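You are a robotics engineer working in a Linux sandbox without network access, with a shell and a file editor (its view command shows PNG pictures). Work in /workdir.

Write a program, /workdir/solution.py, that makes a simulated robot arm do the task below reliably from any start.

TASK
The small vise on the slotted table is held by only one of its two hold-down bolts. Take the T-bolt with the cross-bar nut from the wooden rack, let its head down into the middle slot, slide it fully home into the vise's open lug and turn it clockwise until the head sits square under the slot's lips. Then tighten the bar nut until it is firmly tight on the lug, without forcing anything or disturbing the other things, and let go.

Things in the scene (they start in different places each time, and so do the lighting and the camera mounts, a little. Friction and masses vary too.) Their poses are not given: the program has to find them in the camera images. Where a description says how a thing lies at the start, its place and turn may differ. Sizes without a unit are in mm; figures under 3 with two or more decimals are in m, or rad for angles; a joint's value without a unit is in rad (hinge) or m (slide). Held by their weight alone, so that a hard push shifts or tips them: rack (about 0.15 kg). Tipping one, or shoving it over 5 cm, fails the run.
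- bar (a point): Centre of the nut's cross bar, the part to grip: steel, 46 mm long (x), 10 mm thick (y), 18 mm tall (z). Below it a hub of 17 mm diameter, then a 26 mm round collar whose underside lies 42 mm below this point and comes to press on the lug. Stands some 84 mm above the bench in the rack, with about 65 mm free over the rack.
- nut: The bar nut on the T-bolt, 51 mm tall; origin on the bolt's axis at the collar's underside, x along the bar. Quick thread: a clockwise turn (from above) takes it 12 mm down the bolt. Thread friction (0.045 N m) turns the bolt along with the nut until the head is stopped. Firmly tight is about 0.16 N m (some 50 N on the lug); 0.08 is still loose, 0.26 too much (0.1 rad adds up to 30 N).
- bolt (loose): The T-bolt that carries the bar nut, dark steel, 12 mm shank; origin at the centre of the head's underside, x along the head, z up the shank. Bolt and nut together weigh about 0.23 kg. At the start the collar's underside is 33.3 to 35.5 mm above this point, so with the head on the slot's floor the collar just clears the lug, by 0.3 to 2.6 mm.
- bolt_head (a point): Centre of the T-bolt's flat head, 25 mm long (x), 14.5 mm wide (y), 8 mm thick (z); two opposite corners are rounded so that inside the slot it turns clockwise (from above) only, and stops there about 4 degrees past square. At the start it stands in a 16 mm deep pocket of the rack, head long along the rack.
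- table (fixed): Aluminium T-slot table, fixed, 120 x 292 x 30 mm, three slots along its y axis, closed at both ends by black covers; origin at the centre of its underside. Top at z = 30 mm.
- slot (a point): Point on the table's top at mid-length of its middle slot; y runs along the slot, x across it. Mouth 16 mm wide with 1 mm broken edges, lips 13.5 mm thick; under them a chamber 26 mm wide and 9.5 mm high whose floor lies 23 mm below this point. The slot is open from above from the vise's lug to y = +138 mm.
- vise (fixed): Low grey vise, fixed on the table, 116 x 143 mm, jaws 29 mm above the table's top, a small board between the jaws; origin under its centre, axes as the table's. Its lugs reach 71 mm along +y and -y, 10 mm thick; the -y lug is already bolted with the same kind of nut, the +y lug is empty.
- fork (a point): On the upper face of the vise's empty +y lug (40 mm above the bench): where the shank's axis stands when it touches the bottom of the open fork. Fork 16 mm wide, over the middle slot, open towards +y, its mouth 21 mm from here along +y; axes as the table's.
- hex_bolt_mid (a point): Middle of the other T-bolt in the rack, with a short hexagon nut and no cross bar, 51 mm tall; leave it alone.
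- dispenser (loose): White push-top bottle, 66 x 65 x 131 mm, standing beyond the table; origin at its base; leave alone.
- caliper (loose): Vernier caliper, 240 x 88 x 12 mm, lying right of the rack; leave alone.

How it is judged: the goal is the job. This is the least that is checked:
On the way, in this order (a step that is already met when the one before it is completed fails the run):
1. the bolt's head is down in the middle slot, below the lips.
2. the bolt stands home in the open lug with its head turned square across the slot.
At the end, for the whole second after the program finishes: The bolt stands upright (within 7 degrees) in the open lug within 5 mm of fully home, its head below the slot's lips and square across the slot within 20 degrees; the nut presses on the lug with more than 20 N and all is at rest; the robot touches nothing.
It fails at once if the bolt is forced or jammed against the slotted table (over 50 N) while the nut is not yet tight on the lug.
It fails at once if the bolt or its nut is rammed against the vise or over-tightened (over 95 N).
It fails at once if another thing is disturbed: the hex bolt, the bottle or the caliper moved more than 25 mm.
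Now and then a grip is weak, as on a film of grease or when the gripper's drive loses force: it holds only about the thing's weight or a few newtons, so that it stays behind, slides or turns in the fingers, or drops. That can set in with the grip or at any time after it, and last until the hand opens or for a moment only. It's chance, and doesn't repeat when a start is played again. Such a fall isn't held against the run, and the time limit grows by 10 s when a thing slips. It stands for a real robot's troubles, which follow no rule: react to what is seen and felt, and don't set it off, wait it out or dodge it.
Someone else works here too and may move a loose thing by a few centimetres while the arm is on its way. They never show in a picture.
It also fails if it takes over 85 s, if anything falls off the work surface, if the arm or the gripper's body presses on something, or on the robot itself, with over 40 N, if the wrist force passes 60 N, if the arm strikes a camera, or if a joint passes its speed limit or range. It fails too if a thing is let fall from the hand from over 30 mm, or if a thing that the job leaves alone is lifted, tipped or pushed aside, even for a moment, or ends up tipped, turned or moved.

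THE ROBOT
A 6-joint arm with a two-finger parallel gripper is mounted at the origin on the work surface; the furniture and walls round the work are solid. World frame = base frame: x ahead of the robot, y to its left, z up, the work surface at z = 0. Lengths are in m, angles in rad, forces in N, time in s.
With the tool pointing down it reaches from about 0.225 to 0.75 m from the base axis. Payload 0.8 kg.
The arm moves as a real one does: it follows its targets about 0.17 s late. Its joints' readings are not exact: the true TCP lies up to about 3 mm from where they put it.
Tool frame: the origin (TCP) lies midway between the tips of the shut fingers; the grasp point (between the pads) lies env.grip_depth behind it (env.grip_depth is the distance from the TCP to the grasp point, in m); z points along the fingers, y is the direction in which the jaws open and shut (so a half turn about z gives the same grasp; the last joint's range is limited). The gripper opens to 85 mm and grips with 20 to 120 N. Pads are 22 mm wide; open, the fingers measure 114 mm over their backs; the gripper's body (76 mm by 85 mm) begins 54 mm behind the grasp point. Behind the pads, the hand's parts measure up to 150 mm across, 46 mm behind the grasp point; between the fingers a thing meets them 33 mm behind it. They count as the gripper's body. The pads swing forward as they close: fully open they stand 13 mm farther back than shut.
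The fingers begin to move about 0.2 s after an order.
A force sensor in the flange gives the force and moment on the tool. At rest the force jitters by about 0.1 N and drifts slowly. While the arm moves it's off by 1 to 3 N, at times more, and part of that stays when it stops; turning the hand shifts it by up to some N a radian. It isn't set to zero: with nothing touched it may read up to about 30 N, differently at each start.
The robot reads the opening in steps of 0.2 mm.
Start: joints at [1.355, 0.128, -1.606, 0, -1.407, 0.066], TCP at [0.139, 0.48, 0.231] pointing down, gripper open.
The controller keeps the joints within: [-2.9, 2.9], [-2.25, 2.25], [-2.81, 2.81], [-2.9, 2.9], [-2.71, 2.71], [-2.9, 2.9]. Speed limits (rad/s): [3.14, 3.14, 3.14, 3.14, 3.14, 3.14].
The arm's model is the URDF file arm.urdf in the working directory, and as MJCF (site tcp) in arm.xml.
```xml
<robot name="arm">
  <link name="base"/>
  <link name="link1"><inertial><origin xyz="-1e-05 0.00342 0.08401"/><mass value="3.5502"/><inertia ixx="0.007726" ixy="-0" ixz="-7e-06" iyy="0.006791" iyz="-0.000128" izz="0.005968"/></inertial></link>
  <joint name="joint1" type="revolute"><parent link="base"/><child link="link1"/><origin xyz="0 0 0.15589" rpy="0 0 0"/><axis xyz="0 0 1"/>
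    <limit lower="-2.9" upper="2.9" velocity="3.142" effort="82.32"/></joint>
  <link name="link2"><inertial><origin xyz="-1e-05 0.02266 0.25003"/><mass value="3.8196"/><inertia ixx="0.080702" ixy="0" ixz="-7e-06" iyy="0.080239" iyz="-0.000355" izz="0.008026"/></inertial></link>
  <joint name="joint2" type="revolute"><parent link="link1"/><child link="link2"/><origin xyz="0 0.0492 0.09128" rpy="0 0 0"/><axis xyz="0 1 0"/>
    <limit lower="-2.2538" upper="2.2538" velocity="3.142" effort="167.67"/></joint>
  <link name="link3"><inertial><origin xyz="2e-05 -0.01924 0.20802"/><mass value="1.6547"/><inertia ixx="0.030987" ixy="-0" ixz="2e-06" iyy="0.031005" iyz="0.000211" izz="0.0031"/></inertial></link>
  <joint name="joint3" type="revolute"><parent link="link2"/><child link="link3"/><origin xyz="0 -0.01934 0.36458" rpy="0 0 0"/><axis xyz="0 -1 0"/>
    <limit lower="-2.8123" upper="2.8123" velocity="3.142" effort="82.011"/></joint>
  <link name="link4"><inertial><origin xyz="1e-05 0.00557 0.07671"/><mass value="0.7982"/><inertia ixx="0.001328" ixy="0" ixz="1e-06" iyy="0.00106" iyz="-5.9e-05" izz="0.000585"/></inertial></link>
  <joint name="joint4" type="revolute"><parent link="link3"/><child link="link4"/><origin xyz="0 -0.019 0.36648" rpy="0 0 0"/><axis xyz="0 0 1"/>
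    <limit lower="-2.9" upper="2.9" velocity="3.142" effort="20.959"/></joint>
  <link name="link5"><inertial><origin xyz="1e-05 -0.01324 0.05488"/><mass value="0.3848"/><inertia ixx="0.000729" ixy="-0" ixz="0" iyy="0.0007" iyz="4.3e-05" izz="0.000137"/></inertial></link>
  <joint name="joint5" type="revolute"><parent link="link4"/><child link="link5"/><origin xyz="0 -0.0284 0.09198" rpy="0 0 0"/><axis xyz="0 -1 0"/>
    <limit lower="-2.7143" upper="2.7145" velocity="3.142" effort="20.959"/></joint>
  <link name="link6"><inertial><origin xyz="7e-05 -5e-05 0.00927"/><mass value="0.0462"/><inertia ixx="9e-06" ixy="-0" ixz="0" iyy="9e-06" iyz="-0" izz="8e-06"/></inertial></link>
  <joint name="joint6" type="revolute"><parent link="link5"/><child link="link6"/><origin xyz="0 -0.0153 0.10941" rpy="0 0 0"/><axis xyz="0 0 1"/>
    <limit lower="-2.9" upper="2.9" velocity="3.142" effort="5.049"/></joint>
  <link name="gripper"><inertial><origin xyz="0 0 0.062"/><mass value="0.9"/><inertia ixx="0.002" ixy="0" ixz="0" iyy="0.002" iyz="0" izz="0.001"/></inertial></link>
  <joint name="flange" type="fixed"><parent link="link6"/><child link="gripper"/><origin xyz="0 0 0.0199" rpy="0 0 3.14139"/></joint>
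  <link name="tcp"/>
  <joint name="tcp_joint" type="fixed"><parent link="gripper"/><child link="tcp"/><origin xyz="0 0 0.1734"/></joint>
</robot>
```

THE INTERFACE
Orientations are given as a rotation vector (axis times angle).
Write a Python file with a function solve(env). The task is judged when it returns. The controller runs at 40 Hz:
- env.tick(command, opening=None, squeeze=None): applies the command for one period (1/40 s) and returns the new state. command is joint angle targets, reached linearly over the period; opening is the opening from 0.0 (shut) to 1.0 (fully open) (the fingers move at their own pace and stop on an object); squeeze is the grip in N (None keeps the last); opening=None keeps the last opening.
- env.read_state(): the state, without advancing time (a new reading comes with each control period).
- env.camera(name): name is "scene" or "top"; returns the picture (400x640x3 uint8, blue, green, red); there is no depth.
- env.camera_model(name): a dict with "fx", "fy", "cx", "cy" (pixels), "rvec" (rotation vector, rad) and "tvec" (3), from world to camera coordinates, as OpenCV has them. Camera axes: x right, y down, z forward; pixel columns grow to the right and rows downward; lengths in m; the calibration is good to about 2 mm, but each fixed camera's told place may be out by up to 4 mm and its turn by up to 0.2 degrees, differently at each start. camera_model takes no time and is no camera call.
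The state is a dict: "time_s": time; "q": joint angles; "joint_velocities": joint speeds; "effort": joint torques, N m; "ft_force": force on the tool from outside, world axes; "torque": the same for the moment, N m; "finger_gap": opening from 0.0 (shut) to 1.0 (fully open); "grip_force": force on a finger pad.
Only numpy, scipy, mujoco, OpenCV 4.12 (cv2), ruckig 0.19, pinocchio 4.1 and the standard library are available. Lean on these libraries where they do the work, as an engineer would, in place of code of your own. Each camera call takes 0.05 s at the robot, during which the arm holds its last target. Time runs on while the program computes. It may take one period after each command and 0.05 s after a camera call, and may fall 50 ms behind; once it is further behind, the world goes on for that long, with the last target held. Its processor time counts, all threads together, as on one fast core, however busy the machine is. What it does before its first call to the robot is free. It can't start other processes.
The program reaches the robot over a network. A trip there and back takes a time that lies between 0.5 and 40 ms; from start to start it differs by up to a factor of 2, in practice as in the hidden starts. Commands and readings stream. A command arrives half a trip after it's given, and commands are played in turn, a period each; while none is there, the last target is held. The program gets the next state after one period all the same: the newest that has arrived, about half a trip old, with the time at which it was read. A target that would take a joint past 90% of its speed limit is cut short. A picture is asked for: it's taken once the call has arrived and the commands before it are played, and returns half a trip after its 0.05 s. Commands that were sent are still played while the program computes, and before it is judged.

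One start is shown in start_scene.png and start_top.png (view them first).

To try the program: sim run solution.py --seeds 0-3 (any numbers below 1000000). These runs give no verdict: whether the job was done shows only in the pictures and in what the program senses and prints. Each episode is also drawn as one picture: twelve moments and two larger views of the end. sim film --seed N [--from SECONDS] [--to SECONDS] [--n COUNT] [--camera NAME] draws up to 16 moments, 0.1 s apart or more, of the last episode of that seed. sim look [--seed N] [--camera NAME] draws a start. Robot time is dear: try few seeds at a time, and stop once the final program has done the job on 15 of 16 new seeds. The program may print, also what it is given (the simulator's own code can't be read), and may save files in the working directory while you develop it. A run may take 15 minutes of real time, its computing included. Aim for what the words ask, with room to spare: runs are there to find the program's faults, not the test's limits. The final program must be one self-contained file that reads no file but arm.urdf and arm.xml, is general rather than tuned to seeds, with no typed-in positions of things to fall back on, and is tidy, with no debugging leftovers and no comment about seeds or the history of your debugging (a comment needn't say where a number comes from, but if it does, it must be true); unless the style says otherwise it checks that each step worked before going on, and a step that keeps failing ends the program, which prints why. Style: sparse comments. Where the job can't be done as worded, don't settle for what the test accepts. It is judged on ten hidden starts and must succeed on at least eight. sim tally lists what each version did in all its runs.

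View /workdir/start_scene.png

View /workdir/start_top.png

```bash
cd /workdir; ls -la; cat arm.xml; sim --help; nproc; python -V
```

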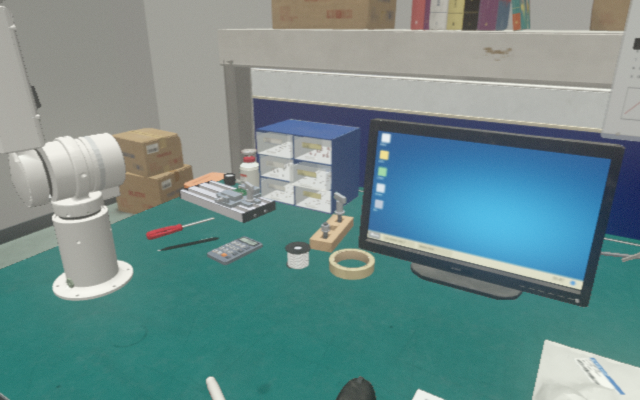

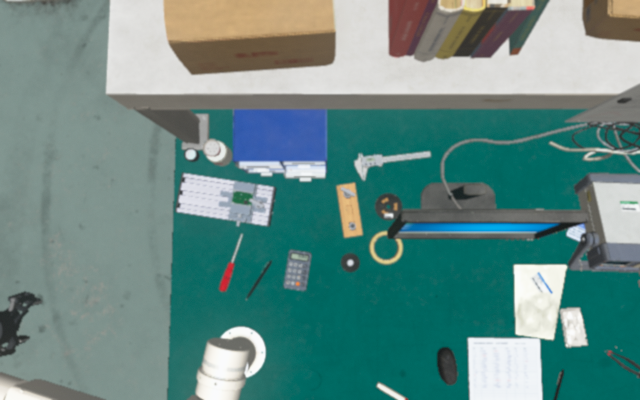

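```text
total 664
drwxr-xr-x  3 agent agent   4096 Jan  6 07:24 .
drwxr-xr-x 23 root  root    4096 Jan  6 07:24 ..
-rw-r--r--  1 agent agent   3029 Jan  1  1970 arm.urdf
-rw-r--r--  1 agent agent   2066 Jan  1  1970 arm.xml
drwxr-xr-x  2 agent agent   4096 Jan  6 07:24 pics
-rw-r--r--  1 agent agent 355852 Jan  1  1970 start_scene.png
-rw-r--r--  1 agent agent 301385 Jan  1  1970 start_top.png
<mujoco model="arm">
  <compiler angle="radian" eulerseq="XYZ"/>
  <worldbody>
    <body name="link1" pos="0 0 0.15589" euler="0 0 0">
      <joint name="joint1" axis="0 0 1" range="-2.9 2.9" armature="1.72"/>
      <inertial pos="-1e-05 0.00342 0.08401" mass="3.5502" fullinertia="0.007726 0.006791 0.005968 -0 -7e-06 -0.000128"/>
      <body name="link2" pos="0 0.0492 0.09128" euler="0 0 0">
        <joint name="joint2" axis="0 1 0" range="-2.2538 2.2538" armature="4.19"/>
        <inertial pos="-1e-05 0.02266 0.25003" mass="3.8196" fullinertia="0.080702 0.080239 0.008026 0 -7e-06 -0.000355"/>
        <body name="link3" pos="0 -0.01934 0.36458" euler="0 0 0">
          <joint name="joint3" axis="0 -1 0" range="-2.8123 2.8123" armature="1.53"/>
          <inertial pos="2e-05 -0.01924 0.20802" mass="1.6547" fullinertia="0.030987 0.031005 0.0031 -0 2e-06 0.000211"/>
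          <body name="link4" pos="0 -0.019 0.36648" euler="0 0 0">
            <joint name="joint4" axis="0 0 1" range="-2.9 2.9" armature="0.281"/>
            <inertial pos="1e-05 0.00557 0.07671" mass="0.7982" fullinertia="0.001328 0.00106 0.000585 0 1e-06 -5.9e-05"/>
            <body name="link5" pos="0 -0.0284 0.09198" euler="0 0 0">
              <joint name="joint5" axis="0 -1 0" range="-2.7143 2.7145" armature="0.278"/>
              <inertial pos="1e-05 -0.01324 0.05488" mass="0.3848" fullinertia="0.000729 0.0007 0.000137 -0 0 4.3e-05"/>
              <body name="link6" pos="0 -0.0153 0.10941" euler="0 0 0">
                <joint name="joint6" axis="0 0 1" range="-2.9 2.9" armature="0.0121"/>
                <inertial pos="7e-05 -5e-05 0.00927" mass="0.0462" fullinertia="9e-06 9e-06 8e-06 -0 0 -0"/>
                <body name="gripper" pos="0 0 0.0199" euler="0 0 3.14139">
                  <inertial pos="0 0 0.062" mass="0.9" diaginertia="0.002 0.002 0.001"/>
                  <site name="tcp" pos="0 0 0.1734"/>
                </body>
              </body>
            </body>
          </body>
        </body>
      </body>
    </body>
  </worldbody>
</mujoco>usage: sim [-h] {run,look,film,tally} ...

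positional arguments:
  {run,look,film,tally}

options:
  -h, --help            show this help message and exit
4
Python 3.13.15
```

```bash
cd /workdir; for c in run look film tally; do sim $c --help; done; ls pics
cat > probe.py <<'E'
import numpy as np, cv2, pickle, os, time
def solve(env):
    d={}
    for n in ("scene","top"):
        d[n]=[env.camera(n) for _ in range(4)]; d[n+"_m"]=env.camera_model(n); print(d[n+"_m"])
    d['s']=env.read_state(); print(d['s'], env.grip_depth, [a for a in dir(env) if not a.startswith('_')])
    os.makedirs('data',exist_ok=True)
    pickle.dump(d,open('data/p%d.pkl'%len(os.listdir('data')),'wb'))
E
sim run probe.py --seeds 0-0; ls data pics
```

```text
usage: sim run [-h] [--seeds SEEDS] [--film] program

positional arguments:
  program

options:
  -h, --help     show this help message and exit
  --seeds SEEDS
  --film
usage: sim look [-h] [--seed SEED] [--camera CAMERA]

options:
  -h, --help       show this help message and exit
  --seed SEED
  --camera CAMERA
usage: sim film [-h] [--seed SEED] [--from START] [--to STOP] [--n N]
                [--camera CAMERA]

options:
  -h, --help       show this help message and exit
  --seed SEED
  --from START
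  --to STOP
  --n N
  --camera CAMERA
usage: sim tally [-h] [program]

positional arguments:
  program

options:
  -h, --help  show this help message and exit
seed 0: ran (1.82 s)
  peaks (forces smoothed over 0.04 s; joint_speed as a share of its limit): {'wrist_N': 0.02, 'joint_speed': 0.0}
  printed:
    {'fx': 446.68399770399276, 'fy': 446.68399770399276, 'cx': 324.91927272696944, 'cy': 194.43188863199012, 'rvec': array([ 1.7356227 , -1.00896305,  0.64677882]), 'tvec': array([-0.46546479,  0.18002952,  0.92607946])}
    {'fx': 451.70491273841407, 'fy': 451.70491273841407, 'cx': 324.4484677324814, 'cy': 197.58825891759992, 'rvec': array([ 2.17573189, -2.16664587,  0.10992881]), 'tvec': array([-0.24119698,  0.48879364,  1.34560228])}
    {'time_s': 0.5083, 'q': array([ 1.35470855e+00,  1.28628878e-01, -1.60730194e+00,  1.27767135e-04,
           -1.40700156e+00,  6.59374391e-02]), 'joint_velocities': array([ 3.01346081e-04, -2.50157519e-04, -1.25231137e-03,  6.65122806e-04,
           -2.65065093e-03,  6.82643501e-05]), 'effort': array([ 2.04290330e-03, -1.56352016e+01,  1.27227584e+01, -5.02557157e-01,
            3.16636406e-04, -1.73406743e-03]), 'ft_force': array([ 2.41342997,  4.56849149, -7.72606584]), 'torque': array([ 0.11814297, -0.14527237, -0.0483432 ]), 'grip_force': 0.0, 'finger_gap': 0.999344262295082} 0.0187 ['IKError', 'camera', 'camera_model', 'grip_depth', 'read_state', 'tick']
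1 run
data:
p0.pkl

pics:
```

```bash
cd /workdir; for s in 1 2 3; do sim look --seed $s; done; ls pics
cat > v.py <<'E'
import pickle,cv2,numpy as np
d=pickle.load(open('data/p0.pkl','rb'))
for n in('scene','top'):
    m=d[n+'_m'];R=cv2.Rodrigues(m['rvec'])[0];print(n,-R.T@m['tvec'],R)
    a=np.array(d[n],float);print(a.std(0).mean())
s=np.mean(d['scene'],0).astype(np.uint8);t=np.mean(d['top'],0).astype(np.uint8)
cv2.imwrite('pics/a.png',cv2.resize(s[140:280,160:400],None,fx=6,fy=6,interpolation=cv2.INTER_CUBIC))
cv2.imwrite('pics/b.png',cv2.resize(t[120:270,160:410],None,fx=6,fy=6,interpolation=cv2.INTER_CUBIC))
E
python v.py
```

View /workdir/pics/a.png

View /workdir/pics/b.png

```text
picture: /workdir/pics/look_1.png
picture: /workdir/pics/look_2.png
picture: /workdir/pics/look_3.png
look_1.png
look_2.png
look_3.png
scene [-0.43590367 -0.81846814  0.49677878] [[ 0.51158314 -0.85874538 -0.02896657]
 [-0.33221472 -0.16659609 -0.92837445]
 [ 0.79241156  0.48456384 -0.37051561]]
1.1383215607741173
top [ 0.35374782 -0.2370791   1.38794693] [[ 0.00408891 -0.99998978  0.00192648]
 [-0.99504958 -0.00425999 -0.09928836]
 [ 0.09929555 -0.00151097 -0.99505684]]
0.4607428969525583
```

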